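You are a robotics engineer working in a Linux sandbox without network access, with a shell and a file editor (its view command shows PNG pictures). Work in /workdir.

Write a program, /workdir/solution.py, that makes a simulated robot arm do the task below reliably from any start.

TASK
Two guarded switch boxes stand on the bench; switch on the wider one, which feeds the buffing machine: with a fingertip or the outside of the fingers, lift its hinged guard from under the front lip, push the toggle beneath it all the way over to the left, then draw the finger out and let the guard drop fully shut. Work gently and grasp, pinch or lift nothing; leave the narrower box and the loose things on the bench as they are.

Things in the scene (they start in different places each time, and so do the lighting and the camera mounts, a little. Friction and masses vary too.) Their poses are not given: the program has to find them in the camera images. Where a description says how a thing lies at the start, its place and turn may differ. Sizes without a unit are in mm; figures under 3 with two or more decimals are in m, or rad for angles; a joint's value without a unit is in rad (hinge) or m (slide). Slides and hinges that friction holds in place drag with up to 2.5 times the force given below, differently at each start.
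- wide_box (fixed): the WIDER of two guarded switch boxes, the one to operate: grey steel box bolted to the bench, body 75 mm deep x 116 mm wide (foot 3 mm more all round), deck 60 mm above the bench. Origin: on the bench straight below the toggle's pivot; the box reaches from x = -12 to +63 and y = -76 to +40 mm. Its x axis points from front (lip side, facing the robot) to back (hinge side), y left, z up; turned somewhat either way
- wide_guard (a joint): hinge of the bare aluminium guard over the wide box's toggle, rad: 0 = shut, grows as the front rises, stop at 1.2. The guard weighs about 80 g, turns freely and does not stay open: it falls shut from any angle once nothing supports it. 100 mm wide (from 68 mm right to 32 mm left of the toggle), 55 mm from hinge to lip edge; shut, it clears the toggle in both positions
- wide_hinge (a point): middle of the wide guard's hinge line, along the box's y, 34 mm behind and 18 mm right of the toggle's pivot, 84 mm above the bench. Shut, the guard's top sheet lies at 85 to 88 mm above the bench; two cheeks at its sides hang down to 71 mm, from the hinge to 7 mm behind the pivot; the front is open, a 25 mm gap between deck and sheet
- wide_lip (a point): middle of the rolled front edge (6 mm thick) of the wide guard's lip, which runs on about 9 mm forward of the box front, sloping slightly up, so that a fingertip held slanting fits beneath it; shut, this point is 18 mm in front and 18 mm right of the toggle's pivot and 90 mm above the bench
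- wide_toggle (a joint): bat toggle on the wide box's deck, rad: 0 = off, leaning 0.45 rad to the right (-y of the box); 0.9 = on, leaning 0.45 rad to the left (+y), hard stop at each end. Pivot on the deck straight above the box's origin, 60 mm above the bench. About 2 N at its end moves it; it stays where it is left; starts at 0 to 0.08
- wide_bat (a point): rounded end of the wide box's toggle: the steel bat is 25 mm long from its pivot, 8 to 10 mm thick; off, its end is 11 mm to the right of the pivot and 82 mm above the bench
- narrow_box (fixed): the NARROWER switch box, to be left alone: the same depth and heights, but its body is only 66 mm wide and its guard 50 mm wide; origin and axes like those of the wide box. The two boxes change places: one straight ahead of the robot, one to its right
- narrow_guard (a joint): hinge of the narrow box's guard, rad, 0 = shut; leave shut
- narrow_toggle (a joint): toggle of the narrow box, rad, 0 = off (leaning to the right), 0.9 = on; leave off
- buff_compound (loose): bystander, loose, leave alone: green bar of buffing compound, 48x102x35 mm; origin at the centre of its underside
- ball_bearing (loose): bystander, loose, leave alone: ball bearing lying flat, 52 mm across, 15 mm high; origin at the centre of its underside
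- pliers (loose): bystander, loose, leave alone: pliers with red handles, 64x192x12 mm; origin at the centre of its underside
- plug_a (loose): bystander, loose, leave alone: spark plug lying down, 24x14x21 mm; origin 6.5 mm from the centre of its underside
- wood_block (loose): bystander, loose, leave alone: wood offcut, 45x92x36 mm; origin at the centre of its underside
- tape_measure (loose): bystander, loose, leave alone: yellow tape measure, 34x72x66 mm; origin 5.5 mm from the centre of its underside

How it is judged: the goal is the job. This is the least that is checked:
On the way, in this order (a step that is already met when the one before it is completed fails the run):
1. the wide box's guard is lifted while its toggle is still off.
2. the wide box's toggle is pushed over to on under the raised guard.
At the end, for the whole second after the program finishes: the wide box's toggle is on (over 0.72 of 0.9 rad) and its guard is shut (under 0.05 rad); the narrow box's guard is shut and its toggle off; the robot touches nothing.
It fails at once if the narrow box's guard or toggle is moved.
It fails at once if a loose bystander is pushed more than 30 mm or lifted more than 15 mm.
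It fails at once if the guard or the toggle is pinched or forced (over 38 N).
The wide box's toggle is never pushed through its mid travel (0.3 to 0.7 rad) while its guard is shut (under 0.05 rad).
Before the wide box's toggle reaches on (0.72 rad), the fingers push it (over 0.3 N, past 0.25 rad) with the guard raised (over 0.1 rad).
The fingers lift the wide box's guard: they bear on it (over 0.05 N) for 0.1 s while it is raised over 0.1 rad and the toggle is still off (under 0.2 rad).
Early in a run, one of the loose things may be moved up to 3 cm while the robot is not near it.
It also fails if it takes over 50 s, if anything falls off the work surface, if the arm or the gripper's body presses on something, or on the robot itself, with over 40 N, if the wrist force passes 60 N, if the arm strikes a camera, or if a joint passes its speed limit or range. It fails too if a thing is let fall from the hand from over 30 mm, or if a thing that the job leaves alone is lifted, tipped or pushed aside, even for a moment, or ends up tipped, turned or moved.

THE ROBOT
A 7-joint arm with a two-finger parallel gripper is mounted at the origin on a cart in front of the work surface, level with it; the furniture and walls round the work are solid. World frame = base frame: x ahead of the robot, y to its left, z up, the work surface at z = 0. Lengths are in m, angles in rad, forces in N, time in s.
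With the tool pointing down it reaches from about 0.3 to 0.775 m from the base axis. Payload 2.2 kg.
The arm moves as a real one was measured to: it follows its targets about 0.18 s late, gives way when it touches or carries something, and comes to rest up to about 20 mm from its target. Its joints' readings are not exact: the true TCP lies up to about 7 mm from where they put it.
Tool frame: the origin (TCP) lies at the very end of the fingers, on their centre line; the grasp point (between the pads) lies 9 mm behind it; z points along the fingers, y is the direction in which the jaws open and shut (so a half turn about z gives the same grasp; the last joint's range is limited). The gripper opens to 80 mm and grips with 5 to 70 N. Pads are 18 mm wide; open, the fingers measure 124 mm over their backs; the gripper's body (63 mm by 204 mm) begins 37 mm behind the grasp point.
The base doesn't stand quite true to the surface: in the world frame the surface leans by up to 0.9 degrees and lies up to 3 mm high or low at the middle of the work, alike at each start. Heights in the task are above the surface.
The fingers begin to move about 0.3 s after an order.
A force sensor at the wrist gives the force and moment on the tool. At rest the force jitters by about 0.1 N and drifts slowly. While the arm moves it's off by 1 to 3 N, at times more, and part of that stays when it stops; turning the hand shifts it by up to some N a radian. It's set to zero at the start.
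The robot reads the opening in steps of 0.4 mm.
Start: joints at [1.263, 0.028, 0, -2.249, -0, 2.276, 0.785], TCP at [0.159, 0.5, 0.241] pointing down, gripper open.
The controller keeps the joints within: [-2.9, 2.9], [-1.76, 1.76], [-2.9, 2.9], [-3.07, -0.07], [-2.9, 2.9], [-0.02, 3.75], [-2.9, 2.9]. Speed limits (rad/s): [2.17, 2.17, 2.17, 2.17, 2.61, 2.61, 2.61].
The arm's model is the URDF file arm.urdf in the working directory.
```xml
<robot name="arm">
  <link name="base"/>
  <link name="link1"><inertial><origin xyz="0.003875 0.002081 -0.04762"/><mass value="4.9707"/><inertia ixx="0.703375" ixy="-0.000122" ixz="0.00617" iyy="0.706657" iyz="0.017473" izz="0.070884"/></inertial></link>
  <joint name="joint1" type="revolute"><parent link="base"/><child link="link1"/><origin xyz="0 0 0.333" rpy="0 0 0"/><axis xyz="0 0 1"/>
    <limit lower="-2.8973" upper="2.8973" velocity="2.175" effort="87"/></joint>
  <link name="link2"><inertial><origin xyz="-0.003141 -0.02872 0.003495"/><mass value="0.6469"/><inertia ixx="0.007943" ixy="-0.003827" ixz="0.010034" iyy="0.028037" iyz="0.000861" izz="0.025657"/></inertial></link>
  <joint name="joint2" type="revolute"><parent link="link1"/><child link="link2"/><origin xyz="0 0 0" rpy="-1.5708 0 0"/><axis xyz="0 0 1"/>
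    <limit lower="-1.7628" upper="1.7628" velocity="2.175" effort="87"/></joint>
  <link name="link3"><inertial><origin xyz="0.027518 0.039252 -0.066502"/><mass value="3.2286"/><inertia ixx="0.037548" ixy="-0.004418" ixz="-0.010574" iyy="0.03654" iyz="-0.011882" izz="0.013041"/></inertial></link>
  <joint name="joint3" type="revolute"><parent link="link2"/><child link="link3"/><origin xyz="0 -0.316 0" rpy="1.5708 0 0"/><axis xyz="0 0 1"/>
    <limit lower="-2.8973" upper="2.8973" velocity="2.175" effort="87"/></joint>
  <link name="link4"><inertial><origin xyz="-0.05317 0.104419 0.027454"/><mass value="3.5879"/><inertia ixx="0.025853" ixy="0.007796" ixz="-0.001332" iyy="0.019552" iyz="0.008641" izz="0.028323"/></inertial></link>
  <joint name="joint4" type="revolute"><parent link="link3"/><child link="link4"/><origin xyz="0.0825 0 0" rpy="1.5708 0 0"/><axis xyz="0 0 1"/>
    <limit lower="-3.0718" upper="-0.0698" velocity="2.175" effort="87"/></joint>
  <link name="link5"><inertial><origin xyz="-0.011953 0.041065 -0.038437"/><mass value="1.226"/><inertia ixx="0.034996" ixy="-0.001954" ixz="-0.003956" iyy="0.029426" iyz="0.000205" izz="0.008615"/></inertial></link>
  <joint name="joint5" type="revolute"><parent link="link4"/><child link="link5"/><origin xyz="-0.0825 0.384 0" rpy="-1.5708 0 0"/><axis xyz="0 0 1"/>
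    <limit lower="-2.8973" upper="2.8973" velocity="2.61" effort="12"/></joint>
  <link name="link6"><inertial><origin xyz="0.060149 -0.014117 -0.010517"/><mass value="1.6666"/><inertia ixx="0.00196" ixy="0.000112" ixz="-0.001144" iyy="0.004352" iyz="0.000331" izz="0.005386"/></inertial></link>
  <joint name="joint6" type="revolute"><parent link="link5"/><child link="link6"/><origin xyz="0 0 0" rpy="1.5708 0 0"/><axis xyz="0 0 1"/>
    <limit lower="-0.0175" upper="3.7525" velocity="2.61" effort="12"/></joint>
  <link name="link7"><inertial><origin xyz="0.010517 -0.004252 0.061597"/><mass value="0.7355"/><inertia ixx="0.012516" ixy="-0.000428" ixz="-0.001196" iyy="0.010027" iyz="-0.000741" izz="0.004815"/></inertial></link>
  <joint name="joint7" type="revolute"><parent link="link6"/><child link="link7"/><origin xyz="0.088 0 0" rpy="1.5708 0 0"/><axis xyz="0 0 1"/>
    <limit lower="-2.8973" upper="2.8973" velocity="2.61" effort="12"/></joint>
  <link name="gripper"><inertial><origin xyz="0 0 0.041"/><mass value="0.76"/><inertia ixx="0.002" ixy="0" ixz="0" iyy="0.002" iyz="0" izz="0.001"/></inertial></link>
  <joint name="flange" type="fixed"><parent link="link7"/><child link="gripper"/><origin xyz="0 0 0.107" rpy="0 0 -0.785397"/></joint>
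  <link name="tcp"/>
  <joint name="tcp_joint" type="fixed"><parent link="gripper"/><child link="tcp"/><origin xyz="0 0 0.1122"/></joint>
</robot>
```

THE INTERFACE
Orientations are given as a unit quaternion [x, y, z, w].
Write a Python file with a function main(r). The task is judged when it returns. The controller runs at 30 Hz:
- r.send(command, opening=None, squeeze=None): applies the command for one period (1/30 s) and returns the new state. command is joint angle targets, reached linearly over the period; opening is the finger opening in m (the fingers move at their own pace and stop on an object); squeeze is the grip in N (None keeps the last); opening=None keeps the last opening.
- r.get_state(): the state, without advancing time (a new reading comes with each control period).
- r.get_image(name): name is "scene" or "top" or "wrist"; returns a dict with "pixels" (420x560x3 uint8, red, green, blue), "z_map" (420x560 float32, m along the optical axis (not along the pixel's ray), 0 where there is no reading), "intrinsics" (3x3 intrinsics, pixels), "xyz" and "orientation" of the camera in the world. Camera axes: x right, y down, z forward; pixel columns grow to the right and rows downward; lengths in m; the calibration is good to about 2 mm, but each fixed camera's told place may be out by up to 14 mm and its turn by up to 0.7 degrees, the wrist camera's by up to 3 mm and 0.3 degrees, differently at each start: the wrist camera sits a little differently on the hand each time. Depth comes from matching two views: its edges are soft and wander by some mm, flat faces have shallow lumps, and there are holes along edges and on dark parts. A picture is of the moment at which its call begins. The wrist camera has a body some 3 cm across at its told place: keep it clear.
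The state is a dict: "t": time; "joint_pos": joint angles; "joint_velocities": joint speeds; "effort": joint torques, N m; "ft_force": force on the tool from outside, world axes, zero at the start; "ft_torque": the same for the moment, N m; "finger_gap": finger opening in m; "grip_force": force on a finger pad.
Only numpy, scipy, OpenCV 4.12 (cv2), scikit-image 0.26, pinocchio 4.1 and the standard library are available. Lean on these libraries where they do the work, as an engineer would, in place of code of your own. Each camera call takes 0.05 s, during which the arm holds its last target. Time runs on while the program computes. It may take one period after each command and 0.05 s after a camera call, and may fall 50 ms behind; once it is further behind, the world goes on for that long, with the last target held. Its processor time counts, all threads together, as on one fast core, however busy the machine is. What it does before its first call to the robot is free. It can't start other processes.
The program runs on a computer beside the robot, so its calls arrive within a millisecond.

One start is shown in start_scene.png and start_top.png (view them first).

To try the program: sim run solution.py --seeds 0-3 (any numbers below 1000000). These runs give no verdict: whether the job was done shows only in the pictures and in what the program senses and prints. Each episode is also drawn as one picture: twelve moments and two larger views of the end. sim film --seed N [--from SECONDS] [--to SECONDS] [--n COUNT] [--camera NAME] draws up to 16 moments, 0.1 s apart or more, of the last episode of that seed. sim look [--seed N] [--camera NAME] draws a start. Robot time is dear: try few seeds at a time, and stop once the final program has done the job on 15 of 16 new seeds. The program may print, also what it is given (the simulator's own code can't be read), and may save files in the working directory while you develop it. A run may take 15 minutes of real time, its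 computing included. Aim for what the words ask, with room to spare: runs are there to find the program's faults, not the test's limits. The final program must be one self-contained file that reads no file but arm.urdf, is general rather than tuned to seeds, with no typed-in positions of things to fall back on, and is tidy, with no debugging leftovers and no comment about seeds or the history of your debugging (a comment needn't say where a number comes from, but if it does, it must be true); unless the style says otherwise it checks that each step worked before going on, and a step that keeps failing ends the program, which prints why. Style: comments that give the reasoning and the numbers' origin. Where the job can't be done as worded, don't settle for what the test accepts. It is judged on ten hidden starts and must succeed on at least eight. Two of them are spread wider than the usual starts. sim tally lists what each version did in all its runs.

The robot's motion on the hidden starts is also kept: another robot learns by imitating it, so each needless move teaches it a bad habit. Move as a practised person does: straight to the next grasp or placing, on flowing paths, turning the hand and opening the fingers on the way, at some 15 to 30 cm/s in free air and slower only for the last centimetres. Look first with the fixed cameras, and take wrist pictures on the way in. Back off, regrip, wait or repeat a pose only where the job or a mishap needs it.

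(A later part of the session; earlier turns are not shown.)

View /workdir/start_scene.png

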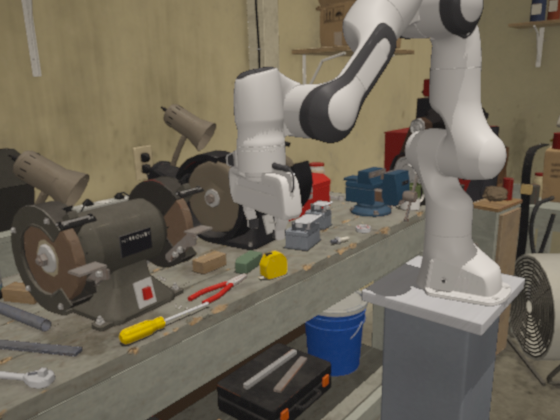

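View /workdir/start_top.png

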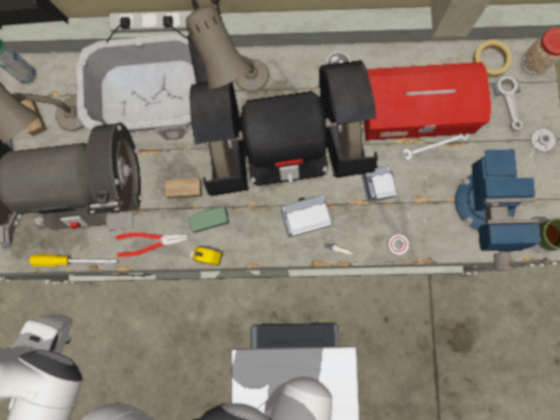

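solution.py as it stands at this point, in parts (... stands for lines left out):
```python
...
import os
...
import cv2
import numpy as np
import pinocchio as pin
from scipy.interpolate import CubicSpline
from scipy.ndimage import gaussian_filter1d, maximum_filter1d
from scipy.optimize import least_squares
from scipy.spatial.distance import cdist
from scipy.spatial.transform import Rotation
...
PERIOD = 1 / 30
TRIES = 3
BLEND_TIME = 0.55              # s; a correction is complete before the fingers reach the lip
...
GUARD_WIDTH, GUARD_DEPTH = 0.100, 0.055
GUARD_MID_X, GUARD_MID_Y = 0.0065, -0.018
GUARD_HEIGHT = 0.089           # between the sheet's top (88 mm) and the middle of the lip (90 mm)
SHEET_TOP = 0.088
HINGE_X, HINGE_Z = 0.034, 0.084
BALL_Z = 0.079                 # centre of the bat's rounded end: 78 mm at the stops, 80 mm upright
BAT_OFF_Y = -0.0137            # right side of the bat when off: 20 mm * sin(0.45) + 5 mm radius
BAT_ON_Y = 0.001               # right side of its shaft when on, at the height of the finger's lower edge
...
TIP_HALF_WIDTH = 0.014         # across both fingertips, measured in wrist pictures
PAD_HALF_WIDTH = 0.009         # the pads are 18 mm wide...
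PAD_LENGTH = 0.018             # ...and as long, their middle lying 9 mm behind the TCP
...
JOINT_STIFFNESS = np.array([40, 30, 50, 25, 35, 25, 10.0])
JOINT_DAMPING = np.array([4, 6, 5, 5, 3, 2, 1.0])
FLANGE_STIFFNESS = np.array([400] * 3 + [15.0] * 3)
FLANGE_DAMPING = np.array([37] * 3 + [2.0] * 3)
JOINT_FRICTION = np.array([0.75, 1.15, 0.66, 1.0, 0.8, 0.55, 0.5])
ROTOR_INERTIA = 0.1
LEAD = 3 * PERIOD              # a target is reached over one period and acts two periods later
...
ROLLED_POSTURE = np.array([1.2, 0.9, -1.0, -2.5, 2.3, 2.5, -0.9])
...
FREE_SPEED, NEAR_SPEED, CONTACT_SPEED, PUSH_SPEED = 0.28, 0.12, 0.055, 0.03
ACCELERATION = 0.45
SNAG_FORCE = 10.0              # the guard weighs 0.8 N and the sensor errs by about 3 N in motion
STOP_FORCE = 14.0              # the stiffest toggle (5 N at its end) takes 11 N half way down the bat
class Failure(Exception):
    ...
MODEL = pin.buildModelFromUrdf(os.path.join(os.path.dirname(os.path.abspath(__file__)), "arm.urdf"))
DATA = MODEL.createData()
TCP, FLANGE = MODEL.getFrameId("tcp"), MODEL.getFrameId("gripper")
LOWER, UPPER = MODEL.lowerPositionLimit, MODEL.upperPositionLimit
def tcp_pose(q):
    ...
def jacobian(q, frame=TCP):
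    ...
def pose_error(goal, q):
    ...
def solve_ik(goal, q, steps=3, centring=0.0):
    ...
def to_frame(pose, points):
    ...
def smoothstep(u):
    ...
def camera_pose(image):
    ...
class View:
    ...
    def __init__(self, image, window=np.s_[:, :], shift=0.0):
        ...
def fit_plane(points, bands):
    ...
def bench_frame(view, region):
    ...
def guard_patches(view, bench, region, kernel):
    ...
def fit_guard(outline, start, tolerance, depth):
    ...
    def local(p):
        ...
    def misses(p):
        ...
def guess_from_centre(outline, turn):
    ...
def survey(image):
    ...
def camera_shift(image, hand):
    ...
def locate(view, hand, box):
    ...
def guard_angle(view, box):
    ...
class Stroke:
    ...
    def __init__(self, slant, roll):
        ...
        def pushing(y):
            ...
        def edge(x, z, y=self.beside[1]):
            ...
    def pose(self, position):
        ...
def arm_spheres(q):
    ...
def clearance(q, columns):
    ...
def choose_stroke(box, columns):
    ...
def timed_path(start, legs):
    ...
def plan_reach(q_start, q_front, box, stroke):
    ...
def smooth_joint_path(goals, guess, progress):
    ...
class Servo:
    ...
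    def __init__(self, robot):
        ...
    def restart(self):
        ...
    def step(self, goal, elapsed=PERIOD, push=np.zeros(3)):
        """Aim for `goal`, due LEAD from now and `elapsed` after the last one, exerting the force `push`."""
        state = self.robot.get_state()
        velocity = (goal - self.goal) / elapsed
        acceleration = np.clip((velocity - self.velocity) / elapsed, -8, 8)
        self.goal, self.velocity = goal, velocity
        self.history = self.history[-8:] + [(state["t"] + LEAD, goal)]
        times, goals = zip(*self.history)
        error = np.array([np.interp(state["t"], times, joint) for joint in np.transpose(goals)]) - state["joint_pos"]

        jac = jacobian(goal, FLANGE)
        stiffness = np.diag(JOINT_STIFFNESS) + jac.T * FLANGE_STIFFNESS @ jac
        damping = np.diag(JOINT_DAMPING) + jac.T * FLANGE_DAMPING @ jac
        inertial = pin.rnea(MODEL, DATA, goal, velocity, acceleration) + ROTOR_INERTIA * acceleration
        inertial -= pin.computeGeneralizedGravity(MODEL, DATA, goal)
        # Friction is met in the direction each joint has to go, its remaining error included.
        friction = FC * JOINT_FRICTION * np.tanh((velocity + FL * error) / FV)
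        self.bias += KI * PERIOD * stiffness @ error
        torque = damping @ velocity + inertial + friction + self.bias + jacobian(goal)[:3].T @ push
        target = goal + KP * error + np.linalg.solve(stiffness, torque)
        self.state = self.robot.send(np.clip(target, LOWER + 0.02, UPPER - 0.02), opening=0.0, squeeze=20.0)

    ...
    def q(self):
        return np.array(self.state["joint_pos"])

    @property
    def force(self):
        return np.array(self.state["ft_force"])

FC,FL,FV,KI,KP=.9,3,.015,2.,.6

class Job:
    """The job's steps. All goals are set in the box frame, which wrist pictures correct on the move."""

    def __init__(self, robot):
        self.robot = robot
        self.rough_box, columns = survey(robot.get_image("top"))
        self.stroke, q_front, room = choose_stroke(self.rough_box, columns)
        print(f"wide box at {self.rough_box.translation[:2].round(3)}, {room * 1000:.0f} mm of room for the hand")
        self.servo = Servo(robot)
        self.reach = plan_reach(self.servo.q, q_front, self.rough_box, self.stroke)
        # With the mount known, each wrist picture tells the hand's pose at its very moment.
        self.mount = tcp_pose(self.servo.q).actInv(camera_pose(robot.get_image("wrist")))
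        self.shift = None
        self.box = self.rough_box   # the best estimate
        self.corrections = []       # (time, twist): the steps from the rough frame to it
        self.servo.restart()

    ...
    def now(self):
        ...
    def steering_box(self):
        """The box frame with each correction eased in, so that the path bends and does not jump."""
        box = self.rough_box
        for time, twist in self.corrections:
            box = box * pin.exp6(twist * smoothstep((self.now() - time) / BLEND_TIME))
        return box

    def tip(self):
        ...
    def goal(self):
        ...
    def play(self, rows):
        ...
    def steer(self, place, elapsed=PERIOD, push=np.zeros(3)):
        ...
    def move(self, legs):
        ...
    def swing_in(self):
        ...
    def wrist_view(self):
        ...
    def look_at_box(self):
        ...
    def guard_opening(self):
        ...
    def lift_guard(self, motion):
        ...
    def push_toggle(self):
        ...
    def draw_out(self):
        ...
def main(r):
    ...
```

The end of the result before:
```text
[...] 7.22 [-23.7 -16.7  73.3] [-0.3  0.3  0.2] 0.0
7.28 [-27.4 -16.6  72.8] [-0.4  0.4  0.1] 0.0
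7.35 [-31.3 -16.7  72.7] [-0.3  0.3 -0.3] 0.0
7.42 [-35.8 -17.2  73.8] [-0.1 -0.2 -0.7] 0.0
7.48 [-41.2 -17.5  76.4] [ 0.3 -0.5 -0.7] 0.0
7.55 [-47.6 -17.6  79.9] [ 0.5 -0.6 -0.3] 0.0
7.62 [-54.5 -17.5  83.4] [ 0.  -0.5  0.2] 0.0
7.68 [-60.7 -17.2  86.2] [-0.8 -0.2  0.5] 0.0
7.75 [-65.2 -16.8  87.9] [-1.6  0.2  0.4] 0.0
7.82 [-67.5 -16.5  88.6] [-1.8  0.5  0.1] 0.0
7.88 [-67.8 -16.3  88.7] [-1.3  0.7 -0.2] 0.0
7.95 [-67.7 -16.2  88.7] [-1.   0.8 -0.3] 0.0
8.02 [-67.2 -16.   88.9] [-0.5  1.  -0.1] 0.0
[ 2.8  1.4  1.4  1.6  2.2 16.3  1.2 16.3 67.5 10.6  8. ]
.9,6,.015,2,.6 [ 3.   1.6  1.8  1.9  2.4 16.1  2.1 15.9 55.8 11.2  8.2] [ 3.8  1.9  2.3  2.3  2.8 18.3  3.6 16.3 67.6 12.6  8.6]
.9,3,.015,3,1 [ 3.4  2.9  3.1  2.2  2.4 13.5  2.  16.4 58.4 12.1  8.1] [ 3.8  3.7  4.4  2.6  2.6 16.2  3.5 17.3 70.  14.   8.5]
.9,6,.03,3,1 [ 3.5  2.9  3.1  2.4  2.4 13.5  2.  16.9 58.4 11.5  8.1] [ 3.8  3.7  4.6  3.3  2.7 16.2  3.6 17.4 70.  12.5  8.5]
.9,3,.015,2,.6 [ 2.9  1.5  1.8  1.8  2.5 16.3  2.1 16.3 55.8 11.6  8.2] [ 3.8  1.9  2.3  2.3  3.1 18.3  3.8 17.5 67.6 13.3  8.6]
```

```bash
cd /workdir/dev; python3 - <<'E'
s=open('../solution.py').read()
old='''        error = np.array([np.interp(state["t"], times, joint) for joint in np.transpose(goals)]) - state["joint_pos"]
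'''
new='''        before, due = (np.array([np.interp(state["t"] - ago, times, joint) for joint in np.transpose(goals)])
                       for ago in (PERIOD, 0))
        # The error as it will be when this target acts.
        error = due - state["joint_pos"] + TD * ((due - before) / PERIOD - state["joint_velocities"])
'''
assert old in s
s=s.replace(old,new).replace("FC,FL,FV,KI,KP=.9,3,.015,2.,.6","FC,FL,FV,KI,KP,TD=.9,3,.015,2.,.6,.08")
open('../solution.py','w').write(s)
E
sed -i 's/S.KI,S.KP=/S.KI,S.KP,S.TD=/' mock.py
for g in ".9,3,.015,2,.6,.08 .9,3,.015,1.5,.3,0 .9,3,.015,3,1,.08 .9,3,.015,3,1.5,.08" ".9,3,.03,3,1,.12 .9,2,.03,2,.6,.08 .7,3,.02,3,1,.08 .9,3,.04,4,1.5,.1"; do for a in $g; do python3 mock.py $a & done; wait; done
```

```text
.9,3,.015,3,1,.08 [ 3.7  1.5  1.7  2.   1.8 12.9  1.9 18.  58.8 11.9  8. ] [ 4.5  1.9  2.5  2.9  2.2 15.2  3.  19.2 74.7 14.3  8.4]
.9,3,.015,2,.6,.08 [ 2.7  1.1  1.5  1.5  1.9 14.8  1.9 15.9 57.3 11.5  8.1] [ 3.3  1.4  2.3  1.8  2.5 17.3  3.3 17.3 70.7 13.3  8.5]
.9,3,.015,1.5,.3,0 [ 3.1  1.2  1.5  1.7  2.7 18.8  2.4 15.6 55.1 11.7  8.2] [ 4.1  1.8  2.5  1.9  3.3 21.3  4.3 16.6 66.7 13.2  8.6]
.9,2,.03,2,.6,.08 [ 2.8  1.1  1.8  1.7  2.  14.8  1.9 16.  57.3 11.1  8.1] [ 3.4  1.5  2.6  2.   2.5 17.3  3.4 17.4 70.7 12.6  8.5]
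.7,3,.02,3,1,.08 [ 3.7  1.4  2.   2.2  1.7 11.8  1.4 16.2 58.9 10.5  8. ] [ 4.4  1.9  3.   2.7  2.1 15.2  2.2 18.2 74.8 12.2  8.5]
Traceback (most recent call last):
  File "/workdir/dev/mock.py", line 51, in <module>
    S.FC,S.FL,S.FV,S.KI,S.KP,S.TD=eval(a);R=np.array([run(k,k,tog) for k,tog in((2,5),(1,3),(8,2),(5,4))]);print(a,R.mean(0),R.max(0))
                                                      ~~~^^^^^^^^^
  File "/workdir/dev/mock.py", line 43, in run
    F=np.array([np.linalg.norm(l[3]) for l in r.log]);c=np.nonzero(F>.1)[0];near=(np.linalg.norm(P-[0,-.03,.08],axis=1)<.05)&(t<t[c[0]])
                                                                                                                                  ~^^^
IndexError: index 0 is out of bounds for axis 0 with size 0
Traceback (most recent call last):
  File "/workdir/dev/mock.py", line 51, in <module>
    S.FC,S.FL,S.FV,S.KI,S.KP,S.TD=eval(a);R=np.array([run(k,k,tog) for k,tog in((2,5),(1,3),(8,2),(5,4))]);print(a,R.mean(0),R.max(0))
                                                      ~~~^^^^^^^^^
  File "/workdir/dev/mock.py", line 43, in run
    F=np.array([np.linalg.norm(l[3]) for l in r.log]);c=np.nonzero(F>.1)[0];near=(np.linalg.norm(P-[0,-.03,.08],axis=1)<.05)&(t<t[c[0]])
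                                                                                                                                  ~^^^
IndexError: index 0 is out of bounds for axis 0 with size 0
Traceback (most recent call last):
  File "/workdir/dev/mock.py", line 51, in <module>
    S.FC,S.FL,S.FV,S.KI,S.KP,S.TD=eval(a);R=np.array([run(k,k,tog) for k,tog in((2,5),(1,3),(8,2),(5,4))]);print(a,R.mean(0),R.max(0))
                                                      ~~~^^^^^^^^^
  File "/workdir/dev/mock.py", line 43, in run
    F=np.array([np.linalg.norm(l[3]) for l in r.log]);c=np.nonzero(F>.1)[0];near=(np.linalg.norm(P-[0,-.03,.08],axis=1)<.05)&(t<t[c[0]])
                                                                                                                                  ~^^^
IndexError: index 0 is out of bounds for axis 0 with size 0
```

```bash
cd /workdir; sed -i 's/FC,FL,FV,KI,KP,TD=.*/FC,FL,FV,KI,KP,TD=.85,3,.02,2.,.5,.06/' solution.py
cat > dev/wrap.py <<'E'

import pickle as _pk
_main=main
class _P:
    def __init__(s,r):s.r=r;s.log=[];s.ims=[]
    def get_state(s):return s.r.get_state()
    def get_image(s,n):
        im=s.r.get_image(n);s.ims.append((n,s.r.get_state()['t'],im));return im
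    def send(s,c,**k):
        st=s.r.send(c,**k);j=s.job;s.log.append((st,np.array(c),j.servo.history[-1],j.box.homogeneous.copy()));return st
def main(r):
    p=_P(r);i0=Job.__init__
    def i1(self,rob):p.job=self;i0(self,rob)
    Job.__init__=i1
    try:_main(p)
    finally:
        j=p.job;print('shift',getattr(j,'shift',None),'corr',[(round(t,2),(w*1000).round(1)) for t,w in getattr(j,'corrections',[])])
        _pk.dump(dict(log=p.log,ims=p.ims,rot=j.stroke.rotation,pushed=j.stroke.pushed,shift=j.shift),open('/workdir/data/last.pkl','wb'))
E
cat > dev/go.sh <<'E'
cd /workdir; cat solution.py dev/wrap.py > trial.py
for s in "$@"; do sim run trial.py --seeds $s; mv data/last.pkl data/run$s.pkl; done
E
cat > dev/show.py <<'E'
import sys,pickle;sys.path.insert(0,'/workdir')
from solution import *
np.set_printoptions(precision=1,suppress=True,linewidth=200,floatmode='fixed')
d=pickle.load(open(f'/workdir/data/run{sys.argv[1]}.pkl','rb'));L=d['log'];box=pin.SE3(L[-1][3])
t=np.array([l[0]['t'] for l in L]);ts=np.array([l[2][0] for l in L]);G=np.array([box.actInv(tcp_pose(l[2][1]).translation) for l in L]);T=[box.actInv(tcp_pose(l[0]['joint_pos'])) for l in L];P=np.array([x.translation for x in T])
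E=(P-np.array([np.interp(t,ts,x) for x in G.T]).T)*1000
print('pics',[round(i[1],2) for i in d['ims']],'gaps',[(round(a,2),round(b-a,2)) for a,b in zip(t,t[1:]) if b-a>.04],'t0',t[0],'pushed',d['pushed']*1000)
for i in range(len(t)):
    near=np.linalg.norm(P[i]-[0,-.03,.08])<float(sys.argv[2]) 
    if near and i%int(sys.argv[3])==0 or (i%8==0 and len(sys.argv)>4):print('%.2f'%t[i],P[i]*1000,'err',E[i],'F',box.rotation.T@L[i][0]['ft_force'],'rot',np.degrees(pin.log3(T[i].rotation@d['rot'].T)))
E
bash dev/go.sh 2; python3 dev/show.py 2 .1 1 all
```

```text
seed 2: ran (9.43 s, 0.07 s of it while the program computed)
  peaks (forces smoothed over 0.04 s; joint_speed as a share of its limit): {'wrist_N': 15.42, 'joint_speed': 0.67}
  printed:
    wide box at [ 0.476 -0.011], 89 mm of room for the hand
    guard raised to 0.51 rad
    push ended with 14.0 N, +1.6 mm from the expected stop
    guard back at 0.01 rad
    shift [ 3.64636534e-03 -8.70444730e-05 -3.48502322e-04] corr [(2.85, array([ -8.3,   0.2,   3.4, -11.9,  -6. , -37.3])), (3.5, array([-0.2, -0.3, -0.3,  1.2,  0.9,  5.7]))]
seed 2 drawn, picture: /workdir/pics/film_11_2.png
1 run
pics [0.05, 0.17, 2.85, 3.5, 5.05, 8.13] gaps [(np.float64(2.8), np.float64(0.08)), (np.float64(3.45), np.float64(0.08)), (np.float64(5.0), np.float64(0.08))] t0 0.2 pushed [  5.5 -13.0  75.9]
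0.20 [-342.6  484.5  241.9] err [-0.1  0.0 -0.0] F [-0.0 -0.1 -0.1] rot [-27.5  35.6  72.9]
0.47 [-340.1  482.9  240.4] err [-1.0 -0.3 -1.6] F [-0.0  0.1 -0.3] rot [-27.6  35.8  72.8]
0.73 [-319.8  476.0  239.9] err [-0.9  0.5 -2.6] F [-0.3 -0.3 -0.1] rot [-26.4  36.6  72.0]
1.00 [-282.2  458.1  237.7] err [ 0.3  0.8 -1.8] F [0.1 0.6 1.0] rot [-23.7  38.4  69.5]
1.27 [-243.0  428.8  225.6] err [-0.9 -0.1  0.2] F [-0.9 -0.7  0.3] rot [-20.5  41.3  65.9]
1.53 [-205.8  387.2  204.4] err [-1.1  0.6  0.0] F [ 0.7  0.9 -2.0] rot [-18.6  42.1  60.3]
1.80 [-171.0  322.2  197.8] err [-0.4  1.4  0.1] F [ 0.2  0.0 -0.6] rot [-17.4  36.3  51.8]
2.07 [-146.9  249.8  201.8] err [-0.2  0.9  1.2] F [ 0.7 -0.8 -0.5] rot [-13.9  26.6  43.2]
2.33 [-126.6  177.3  191.7] err [-0.4 -0.2  0.9] F [ 0.1 -0.4 -0.6] rot [-10.2  19.7  34.6]
2.60 [-106.2  109.5  176.2] err [-0.3  1.1  1.1] F [ 0.0 -0.4  0.4] rot [-7.4 14.9 26.0]
2.92 [-88.7  25.5 154.0] err [0.1 0.7 1.4] F [-1.1 -0.8 -0.7] rot [-5.0  9.8 14.8]
3.18 [-85.3 -26.8 133.4] err [-0.5 -1.2  0.6] F [-0.4 -1.8  0.1] rot [-3.2  5.2  6.3]
3.22 [-85.2 -30.9 130.6] err [-0.7 -1.8  0.4] F [-0.8 -2.5 -0.5] rot [-3.0  4.7  5.4]
3.25 [-84.8 -34.0 127.9] err [-0.7 -2.2  0.4] F [-1.3 -1.7 -0.2] rot [-2.7  4.2  4.6]
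3.28 [-84.2 -36.3 125.4] err [-0.6 -2.4  0.4] F [-0.7 -1.6 -0.9] rot [-2.5  3.7  3.9]
3.32 [-83.4 -37.6 123.0] err [-0.4 -2.4  0.5] F [-0.5 -2.0 -0.1] rot [-2.2  3.2  3.3]
3.35 [-82.3 -38.0 120.6] err [-0.3 -2.1  0.6] F [-0.3 -1.7  0.4] rot [-2.0  2.8  2.8]
3.38 [-81.0 -37.7 118.2] err [-0.1 -1.6  0.7] F [-1.1 -1.0  0.3] rot [-1.8  2.4  2.4]
3.42 [-79.5 -36.9 115.8] err [-0.1 -0.8  0.7] F [-0.9 -0.6  0.3] rot [-1.5  2.0  2.0]
3.45 [-77.8 -35.9 113.2] err [-0.1 -0.0  0.8] F [-1.3  0.2  0.3] rot [-1.3  1.7  1.8]
3.53 [-72.3 -34.3 106.0] err [-0.2  1.4  1.1] F [0.2 0.7 0.2] rot [-0.7  1.0  1.2]
3.57 [-69.8 -34.5 103.0] err [-0.2  1.3  1.3] F [-0.5  1.0 -0.5] rot [-0.6  0.8  1.1]
3.60 [-67.4 -35.2 100.1] err [-0.2  0.7  1.7] F [-0.7 -0.7  1.1] rot [-0.4  0.6  0.8]
3.63 [-64.8 -36.0  97.1] err [-0.1  0.1  1.9] F [-0.8 -1.1  0.3] rot [-0.3  0.4  0.5]
3.67 [-62.3 -36.6  93.7] err [ 0.0 -0.4  1.7] F [-0.8 -1.6  0.4] rot [-0.2  0.2  0.2]
3.70 [-59.8 -37.0  90.3] err [ 0.2 -0.8  1.2] F [-0.4 -1.2  0.1] rot [-0.1  0.1 -0.0]
3.73 [-57.5 -37.1  86.9] err [ 0.2 -0.9  0.6] F [-0.9 -1.0 -0.5] rot [-0.1  0.0 -0.2]
3.77 [-55.1 -37.1  83.7] err [ 0.2 -0.9 -0.1] F [-1.4  0.2 -0.5] rot [-0.1  0.0 -0.2]
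3.80 [-52.8 -37.0  80.9] err [ 0.2 -0.7 -0.6] F [-0.6  0.1  0.1] rot [-0.1  0.1 -0.3]
3.83 [-50.4 -36.9  78.6] err [ 0.2 -0.6 -1.0] F [-1.1 -0.1 -0.1] rot [-0.1  0.1 -0.2]
3.87 [-48.0 -36.8  76.7] err [ 0.2 -0.5 -1.2] F [-0.8 -0.4 -0.0] rot [-0.1  0.1 -0.2]
3.90 [-45.4 -36.7  75.3] err [ 0.2 -0.3 -1.2] F [-0.9 -0.1 -0.0] rot [-0.1  0.1 -0.2]
3.93 [-42.9 -36.7  74.2] err [ 0.3 -0.2 -1.1] F [-0.2 -0.1  0.0] rot [-0.1  0.1 -0.2]
3.97 [-40.3 -36.5  73.3] err [ 0.4 -0.0 -1.0] F [-0.3 -0.1 -0.4] rot [-0.2  0.0 -0.1]
4.00 [-37.8 -36.4  72.6] err [ 0.4  0.2 -0.9] F [-0.1  0.2 -0.2] rot [-0.2  0.0 -0.1]
4.03 [-35.4 -36.2  72.0] err [ 0.5  0.4 -0.8] F [ 0.4 -0.6 -0.6] rot [-0.1 -0.1 -0.1]
4.07 [-33.1 -36.0  71.4] err [ 0.5  0.7 -0.8] F [ 0.4 -0.7 -0.7] rot [-0.1 -0.1 -0.1]
4.10 [-31.0 -35.8  70.9] err [ 0.4  0.9 -0.9] F [-0.3 -0.5 -0.3] rot [-0.0 -0.1 -0.1]
4.13 [-28.9 -35.6  70.5] err [ 0.3  1.0 -1.0] F [-0.9 -0.5 -0.3] rot [ 0.1 -0.1 -0.0]
4.17 [-27.0 -35.6  70.3] err [ 0.2  1.0 -1.1] F [-1.6 -0.1 -0.3] rot [ 0.1 -0.1 -0.0]
4.20 [-25.1 -35.8  70.3] err [ 0.2  0.8 -1.2] F [-0.9 -0.1 -0.1] rot [ 0.1 -0.1  0.0]
4.23 [-23.3 -36.1  70.4] err [ 0.2  0.5 -1.2] F [-0.7 -0.2 -0.3] rot [ 0.0 -0.1  0.1]
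4.27 [-21.6 -36.4  70.9] err [ 0.3  0.1 -1.2] F [ 0.2 -0.3 -0.0] rot [-0.1 -0.1  0.1]
4.30 [-20.0 -36.7  71.4] err [ 0.4 -0.2 -1.3] F [ 0.0 -0.4 -0.3] rot [-0.1 -0.1  0.1]
4.33 [-18.6 -36.9  71.9] err [ 0.5 -0.4 -1.5] F [ 0.2 -0.4 -0.6] rot [-0.2 -0.1  0.2]
4.37 [-17.7 -37.1  72.5] err [ 0.3 -0.6 -1.9] F [-7.2  1.5  0.9] rot [-0.3 -0.0  0.2]
4.40 [-17.8 -37.2  72.9] err [-0.9 -0.6 -2.7] F [-2.6  0.4 -0.6] rot [-0.4  0.2  0.2]
4.43 [-17.7 -37.1  73.4] err [-1.7 -0.5 -3.3] F [-3.1  0.0 -0.4] rot [-0.3  0.3  0.1]
4.47 [-17.6 -37.2  74.3] err [-2.5 -0.5 -3.8] F [-4.4  1.1 -0.0] rot [-0.3  0.3  0.1]
4.50 [-17.4 -37.2  75.3] err [-3.2 -0.5 -4.0] F [-6.1  1.3  0.5] rot [-0.3  0.4  0.1]
4.53 [-17.2 -37.2  76.4] err [-3.9 -0.4 -4.2] F [-5.6  0.3  0.2] rot [-0.3  0.4  0.1]
4.57 [-16.7 -37.3  77.6] err [-4.4 -0.4 -4.0] F [-3.8  0.4 -0.0] rot [-0.3  0.4  0.0]
4.60 [-15.9 -37.4  79.0] err [-4.5 -0.5 -3.7] F [-4.3  0.0  0.7] rot [-0.3  0.3  0.0]
4.63 [-14.5 -37.5  80.3] err [-4.2 -0.6 -3.2] F [-3.7 -0.4  0.7] rot [-0.3  0.2  0.0]
4.67 [-12.7 -37.6  81.7] err [-3.6 -0.6 -2.4] F [-2.9 -0.3  0.9] rot [-0.3  0.1  0.0]
4.70 [-10.7 -37.5  82.8] err [-2.9 -0.5 -1.6] F [-2.5 -1.0  1.2] rot [-0.3 -0.0  0.0]
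4.73 [ -8.5 -37.2  83.5] err [-2.1 -0.3 -1.0] F [-1.6 -0.6  1.0] rot [-0.2 -0.1  0.1]
4.77 [ -6.2 -36.9  84.0] err [-1.3 -0.1 -0.3] F [-1.5 -0.0  0.4] rot [-0.1 -0.2  0.1]
4.80 [ -3.9 -36.7  84.1] err [-0.4  0.1  0.3] F [-1.3 -0.0  0.2] rot [-0.1 -0.3  0.1]
4.83 [ -1.8 -36.7  84.0] err [0.3 0.1 0.8] F [-0.9  0.1  0.5] rot [-0.0 -0.3  0.1]
4.87 [  0.1 -36.7  83.5] err [ 0.8 -0.0  1.1] F [-1.1 -0.3  0.4] rot [-0.0 -0.3  0.1]
4.90 [  1.7 -36.8  82.8] err [ 1.2 -0.2  1.3] F [-1.1 -0.5  0.3] rot [-0.0 -0.3  0.1]
4.93 [  2.9 -37.0  81.7] err [ 1.3 -0.4  1.3] F [-1.4 -0.5  0.0] rot [-0.1 -0.3  0.1]
4.97 [  3.8 -37.1  80.6] err [ 1.3 -0.5  1.1] F [-1.6 -0.7 -0.0] rot [-0.1 -0.2  0.1]
5.00 [  4.4 -37.2  79.4] err [ 1.2 -0.6  0.9] F [-1.3 -0.6 -1.1] rot [-0.1 -0.1  0.1]
5.08 [  5.5 -37.2  77.0] err [ 1.0 -0.7  0.0] F [-1.0 -0.4 -0.8] rot [-0.2  0.0  0.0]
5.12 [  5.8 -37.2  76.4] err [ 1.2 -0.7 -0.6] F [-1.1 -0.8 -0.5] rot [-0.2  0.1  0.0]
5.15 [  5.9 -37.1  76.1] err [ 1.3 -0.6 -0.8] F [-0.7 -1.3 -1.2] rot [-0.2  0.1  0.1]
5.18 [  5.9 -36.6  76.1] err [ 1.2 -0.4 -0.7] F [-1.2 -0.8 -0.5] rot [-0.2  0.1  0.1]
5.22 [  5.9 -36.1  76.1] err [ 1.1 -0.2 -0.6] F [-1.5 -1.1 -0.6] rot [-0.2  0.1  0.2]
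5.25 [  5.9 -35.6  76.1] err [ 1.0 -0.3 -0.4] F [-1.0 -0.7 -0.3] rot [-0.2  0.1  0.2]
5.28 [  5.9 -35.0  76.2] err [ 0.8 -0.4 -0.2] F [-1.0 -0.8 -0.1] rot [-0.2  0.0  0.2]
5.32 [  6.0 -34.4  76.1] err [ 0.7 -0.6 -0.0] F [-0.8 -0.7 -0.6] rot [-0.1  0.0  0.2]
5.35 [  6.0 -33.8  76.1] err [ 0.6 -0.9  0.1] F [-1.0 -0.8 -0.3] rot [-0.1 -0.0  0.1]
5.38 [  6.0 -33.0  76.0] err [ 0.5 -1.1  0.1] F [-1.2 -0.7 -0.5] rot [-0.0 -0.0  0.1]
5.42 [  5.9 -32.2  76.0] err [ 0.5 -1.2  0.1] F [-1.4 -0.6 -0.2] rot [-0.0 -0.0  0.1]
5.45 [  5.9 -31.3  75.9] err [ 0.4 -1.3  0.1] F [-1.1 -1.0 -0.3] rot [-0.0 -0.0  0.1]
5.48 [  5.9 -30.2  75.9] err [ 0.4 -1.3  0.0] F [-1.2 -0.5 -0.4] rot [-0.1 -0.0  0.1]
5.52 [  5.9 -29.2  75.9] err [ 0.4 -1.2  0.0] F [-1.5 -0.9 -0.1] rot [-0.1 -0.0  0.1]
5.55 [  5.9 -28.0  75.9] err [ 0.4 -1.1 -0.0] F [-1.0 -1.1 -0.4] rot [-0.1 -0.0  0.1]
5.58 [  5.8 -27.6  76.0] err [ 0.3 -1.7  0.1] F [ 0.3 -3.6 -0.6] rot [-0.2 -0.0 -0.0]
5.62 [  5.7 -27.6  76.2] err [ 0.2 -2.7  0.4] F [ 0.7 -3.6 -2.0] rot [-0.3 -0.0 -0.1]
5.65 [  5.7 -27.5  76.3] err [ 0.2 -3.5  0.4] F [ 0.8 -3.8 -1.9] rot [-0.3 -0.0 -0.2]
5.68 [  5.8 -27.4  76.3] err [ 0.3 -4.4  0.4] F [ 0.5 -4.4 -1.3] rot [-0.4 -0.0 -0.3]
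5.72 [  5.8 -27.2  76.3] err [ 0.3 -5.3  0.5] F [-0.1 -4.7 -0.4] rot [-0.4 -0.0 -0.3]
5.75 [  5.8 -27.1  76.4] err [ 0.3 -6.2  0.5] F [ 0.0 -5.1 -0.4] rot [-0.4 -0.0 -0.4]
5.78 [  5.8 -26.9  76.5] err [ 0.3 -6.9  0.6] F [-0.1 -5.3  0.1] rot [-0.5 -0.0 -0.4]
5.82 [  5.8 -26.5  76.7] err [ 0.3 -7.5  0.8] F [-0.2 -5.7  0.4] rot [-0.5 -0.1 -0.5]
5.85 [  5.8 -26.0  76.9] err [ 0.3 -8.0  1.0] F [-0.7 -6.5  1.5] rot [-0.5 -0.1 -0.6]
5.88 [  5.8 -25.4  77.1] err [ 0.3 -8.5  1.3] F [-0.5 -7.1  2.4] rot [-0.6 -0.1 -0.6]
5.92 [  5.8 -24.8  77.4] err [ 0.3 -8.8  1.5] F [-1.2 -7.2  3.4] rot [-0.6 -0.1 -0.7]
5.95 [  5.8 -24.1  77.7] err [ 0.3 -9.1  1.8] F [-1.5 -7.3  4.0] rot [-0.7 -0.1 -0.8]
5.98 [  5.8 -23.2  78.0] err [ 0.3 -9.3  2.1] F [-1.4 -7.4  4.9] rot [-0.8 -0.1 -0.8]
6.02 [  5.8 -22.4  78.3] err [ 0.3 -9.4  2.4] F [-1.8 -7.7  5.8] rot [-0.8 -0.2 -0.9]
6.05 [  5.9 -21.4  78.6] err [ 0.4 -9.5  2.7] F [-2.4 -7.8  7.0] rot [-0.9 -0.2 -0.9]
6.08 [  5.9 -20.5  78.8] err [ 0.4 -9.5  2.9] F [-2.5 -7.9  6.8] rot [-0.9 -0.2 -0.9]
6.12 [  5.9 -19.4  79.0] err [ 0.4 -9.4  3.1] F [-2.3 -7.7  6.5] rot [-0.9 -0.2 -0.9]
6.15 [  5.9 -18.1  79.2] err [ 0.4 -9.2  3.3] F [-2.2 -7.5  6.5] rot [-0.9 -0.2 -0.9]
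6.18 [  6.0 -16.9  79.3] err [ 0.5 -9.0  3.4] F [-2.2 -7.5  6.2] rot [-0.9 -0.3 -0.8]
6.22 [  6.0 -15.6  79.4] err [ 0.5 -8.7  3.5] F [-1.6 -8.0  5.4] rot [-0.8 -0.3 -0.8]
6.25 [  6.0 -14.3  79.4] err [ 0.5 -8.3  3.5] F [-1.5 -8.1  5.6] rot [-0.8 -0.3 -0.7]
6.28 [  6.1 -12.7  79.3] err [ 0.6 -7.8  3.4] F [-1.7 -7.7  5.1] rot [-0.7 -0.3 -0.6]
6.32 [  6.0 -11.4  79.1] err [ 0.5 -7.4  3.2] F [  0.6 -13.9   5.0] rot [-0.7 -0.3 -0.6]
6.35 [  5.9 -11.7  79.4] err [ 0.4 -8.7  3.5] F [  1.6 -10.6   2.3] rot [-0.8 -0.3 -0.8]
6.38 [  5.9 -11.6  79.4] err [ 0.4 -9.6  3.5] F [  1.2 -12.3   2.4] rot [-0.9 -0.3 -0.9]
6.42 [  5.9 -11.5  79.3] err [  0.4 -10.6   3.5] F [  1.1 -13.1   3.2] rot [-1.0 -0.3 -0.9]
6.45 [  5.9 -11.5  79.3] err [  0.4 -11.5   3.4] F [  0.9 -13.4   3.8] rot [-1.0 -0.2 -1.0]
6.48 [  5.9 -11.4  79.3] err [  0.4 -12.5   3.4] F [  0.6 -13.9   4.1] rot [-1.0 -0.2 -1.0]
6.52 [  5.9 -11.4  79.3] err [  0.4 -13.4   3.4] F [  0.3 -14.6   4.3] rot [-1.1 -0.2 -1.1]
6.55 [  5.9 -11.3  79.3] err [  0.4 -14.4   3.4] F [  0.4 -15.2   4.6] rot [-1.1 -0.2 -1.2]
6.58 [  5.9 -11.3  79.3] err [  0.4 -15.3   3.4] F [  0.4 -16.1   4.6] rot [-1.1 -0.2 -1.3]
6.62 [  5.6 -13.5  79.8] err [-0.2 -1.9  0.5] F [0.4 2.0 0.8] rot [-1.2 -0.2 -1.3]
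6.65 [  5.5 -14.3  79.5] err [-0.2 -2.5  0.2] F [-2.3 -6.5  0.3] rot [-0.8  0.0 -0.4]
6.68 [  6.4 -14.4  79.6] err [ 0.9 -2.2  0.3] F [-0.0 -0.6 -0.8] rot [-0.4 -0.0 -0.0]
6.72 [  6.9 -13.5  79.2] err [ 1.9 -0.7  0.0] F [ 0.2  0.0 -0.7] rot [-0.1 -0.0  0.3]
6.75 [  6.8 -13.4  79.0] err [ 2.5  0.1 -0.2] F [ 0.7  0.2 -0.7] rot [ 0.1 -0.1  0.3]
6.78 [  6.1 -14.0  78.8] err [ 2.8  0.3 -0.2] F [ 0.5  0.2 -0.8] rot [ 0.1 -0.1  0.2]
6.82 [  5.0 -14.6  78.4] err [ 2.9  0.3 -0.2] F [0.8 0.0 0.1] rot [ 0.0 -0.0  0.1]
6.85 [  3.5 -15.3  78.0] err [ 2.8  0.2 -0.3] F [ 0.2 -0.5  0.3] rot [-0.0 -0.0  0.1]
6.88 [  1.7 -15.8  77.4] err [ 2.6  0.0 -0.4] F [ 0.1 -0.6  0.3] rot [-0.1  0.0 -0.0]
6.92 [ -0.3 -16.1  76.8] err [ 2.3 -0.0 -0.6] F [-0.6 -0.6  0.3] rot [-0.1  0.1 -0.0]
6.95 [ -2.3 -16.3  76.2] err [ 2.0  0.0 -0.7] F [-0.5 -0.3 -0.3] rot [-0.2  0.1 -0.0]
6.98 [ -4.3 -16.3  75.6] err [ 1.8  0.1 -0.8] F [-0.3 -0.6 -0.0] rot [-0.1  0.1 -0.0]
7.02 [ -6.2 -16.4  75.0] err [ 1.6  0.2 -0.8] F [-0.4 -0.4 -0.4] rot [-0.1  0.1 -0.0]
7.05 [ -8.1 -16.5  74.6] err [ 1.5  0.2 -0.8] F [-0.7 -0.0 -0.4] rot [-0.1  0.1 -0.0]
7.08 [-10.0 -16.7  74.3] err [ 1.4  0.2 -0.8] F [-0.7 -0.3 -0.3] rot [-0.1  0.1 -0.0]
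7.12 [-11.8 -16.9  74.0] err [ 1.4  0.0 -0.7] F [-0.0 -0.2 -0.3] rot [-0.1  0.1 -0.0]
7.15 [-13.6 -17.0  73.7] err [ 1.4 -0.1 -0.6] F [ 0.0 -0.3 -0.0] rot [-0.1  0.1 -0.0]
7.18 [-15.4 -17.1  73.5] err [ 1.4 -0.2 -0.5] F [-0.6 -0.4 -0.2] rot [-0.1  0.1 -0.0]
7.22 [-17.3 -17.2  73.4] err [ 1.3 -0.2 -0.4] F [-0.6 -0.3 -0.4] rot [-0.1  0.1 -0.0]
7.25 [-19.1 -17.2  73.2] err [ 1.3 -0.2 -0.4] F [-0.9 -0.6  0.0] rot [-0.1  0.1 -0.0]
7.28 [-21.0 -17.2  73.0] err [ 1.3 -0.2 -0.3] F [-0.8 -0.7  0.5] rot [-0.1  0.0 -0.0]
7.32 [-22.8 -17.1  72.9] err [ 1.3 -0.1 -0.1] F [-1.3 -0.7 -0.2] rot [-0.1  0.0 -0.0]
7.35 [-24.6 -17.1  72.8] err [ 1.3 -0.1 -0.1] F [-1.1 -0.1 -0.3] rot [-0.0  0.0 -0.0]
7.38 [-26.4 -17.1  72.7] err [ 1.3 -0.1 -0.0] F [-0.7 -0.2 -0.3] rot [-0.0  0.0 -0.0]
7.42 [-28.3 -17.2  72.8] err [ 1.4 -0.2 -0.1] F [-0.2 -0.6 -0.4] rot [-0.0  0.0 -0.1]
7.45 [-30.4 -17.2  73.0] err [ 1.4 -0.2 -0.2] F [-0.2 -0.7 -0.4] rot [-0.0  0.0 -0.1]
7.48 [-32.6 -17.1  73.6] err [ 1.5 -0.1 -0.3] F [-0.1 -0.5 -0.6] rot [-0.0  0.0 -0.0]
7.52 [-35.0 -17.0  74.4] err [ 1.6 -0.0 -0.5] F [ 0.4 -0.2 -0.7] rot [ 0.0  0.0 -0.0]
7.55 [-37.7 -16.9  75.6] err [ 1.7  0.1 -0.6] F [ 0.3 -0.5 -0.2] rot [0.1 0.0 0.0]
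7.58 [-40.8 -16.7  77.0] err [ 1.8  0.3 -0.6] F [ 0.3 -0.7  0.4] rot [0.1 0.0 0.1]
7.62 [-44.3 -16.7  78.5] err [ 1.6  0.3 -0.6] F [ 0.0 -0.9  0.5] rot [0.2 0.0 0.1]
7.65 [-47.9 -16.7  80.1] err [ 1.4  0.3 -0.6] F [-0.5 -0.8  0.1] rot [0.2 0.0 0.1]
7.68 [-51.6 -16.7  81.8] err [ 0.9  0.3 -0.5] F [-0.5 -1.1  0.2] rot [0.2 0.0 0.1]
7.72 [-55.1 -16.7  83.3] err [ 0.5  0.3 -0.4] F [-1.0 -0.6 -0.5] rot [0.2 0.1 0.1]
7.75 [-58.3 -16.6  84.7] err [ 0.0  0.4 -0.3] F [-1.1 -0.4 -0.5] rot [0.2 0.1 0.1]
7.78 [-61.0 -16.5  85.9] err [-0.4  0.5 -0.3] F [-2.1 -0.3 -0.3] rot [0.2 0.1 0.1]
7.82 [-63.2 -16.4  86.9] err [-0.6  0.6 -0.2] F [-1.8 -0.4  0.5] rot [0.2 0.1 0.1]
7.85 [-64.8 -16.3  87.7] err [-0.8  0.7 -0.1] F [-1.7 -0.9  0.0] rot [0.3 0.1 0.1]
7.88 [-65.9 -16.2  88.3] err [-0.8  0.8  0.0] F [-1.4 -0.8  0.3] rot [0.3 0.1 0.1]
7.92 [-66.5 -16.3  88.7] err [-0.6  0.7  0.1] F [-1.2 -0.5  0.2] rot [0.3 0.1 0.1]
7.95 [-66.7 -16.4  89.0] err [-0.4  0.6  0.2] F [-1.1 -0.6  0.2] rot [0.3 0.1 0.1]
7.98 [-66.7 -16.5  89.1] err [-0.2  0.5  0.2] F [-0.5 -0.7  0.0] rot [0.3 0.0 0.1]
8.02 [-66.7 -16.5  89.2] err [-0.1  0.5  0.2] F [-0.4 -0.6 -0.0] rot [0.3 0.0 0.1]
8.05 [-66.7 -16.5  89.1] err [-0.1  0.5  0.2] F [-0.3 -0.4  0.0] rot [0.3 0.0 0.1]
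8.08 [-66.7 -16.5  89.1] err [-0.0  0.5  0.2] F [-0.5 -0.4  0.1] rot [0.3 0.0 0.1]
```

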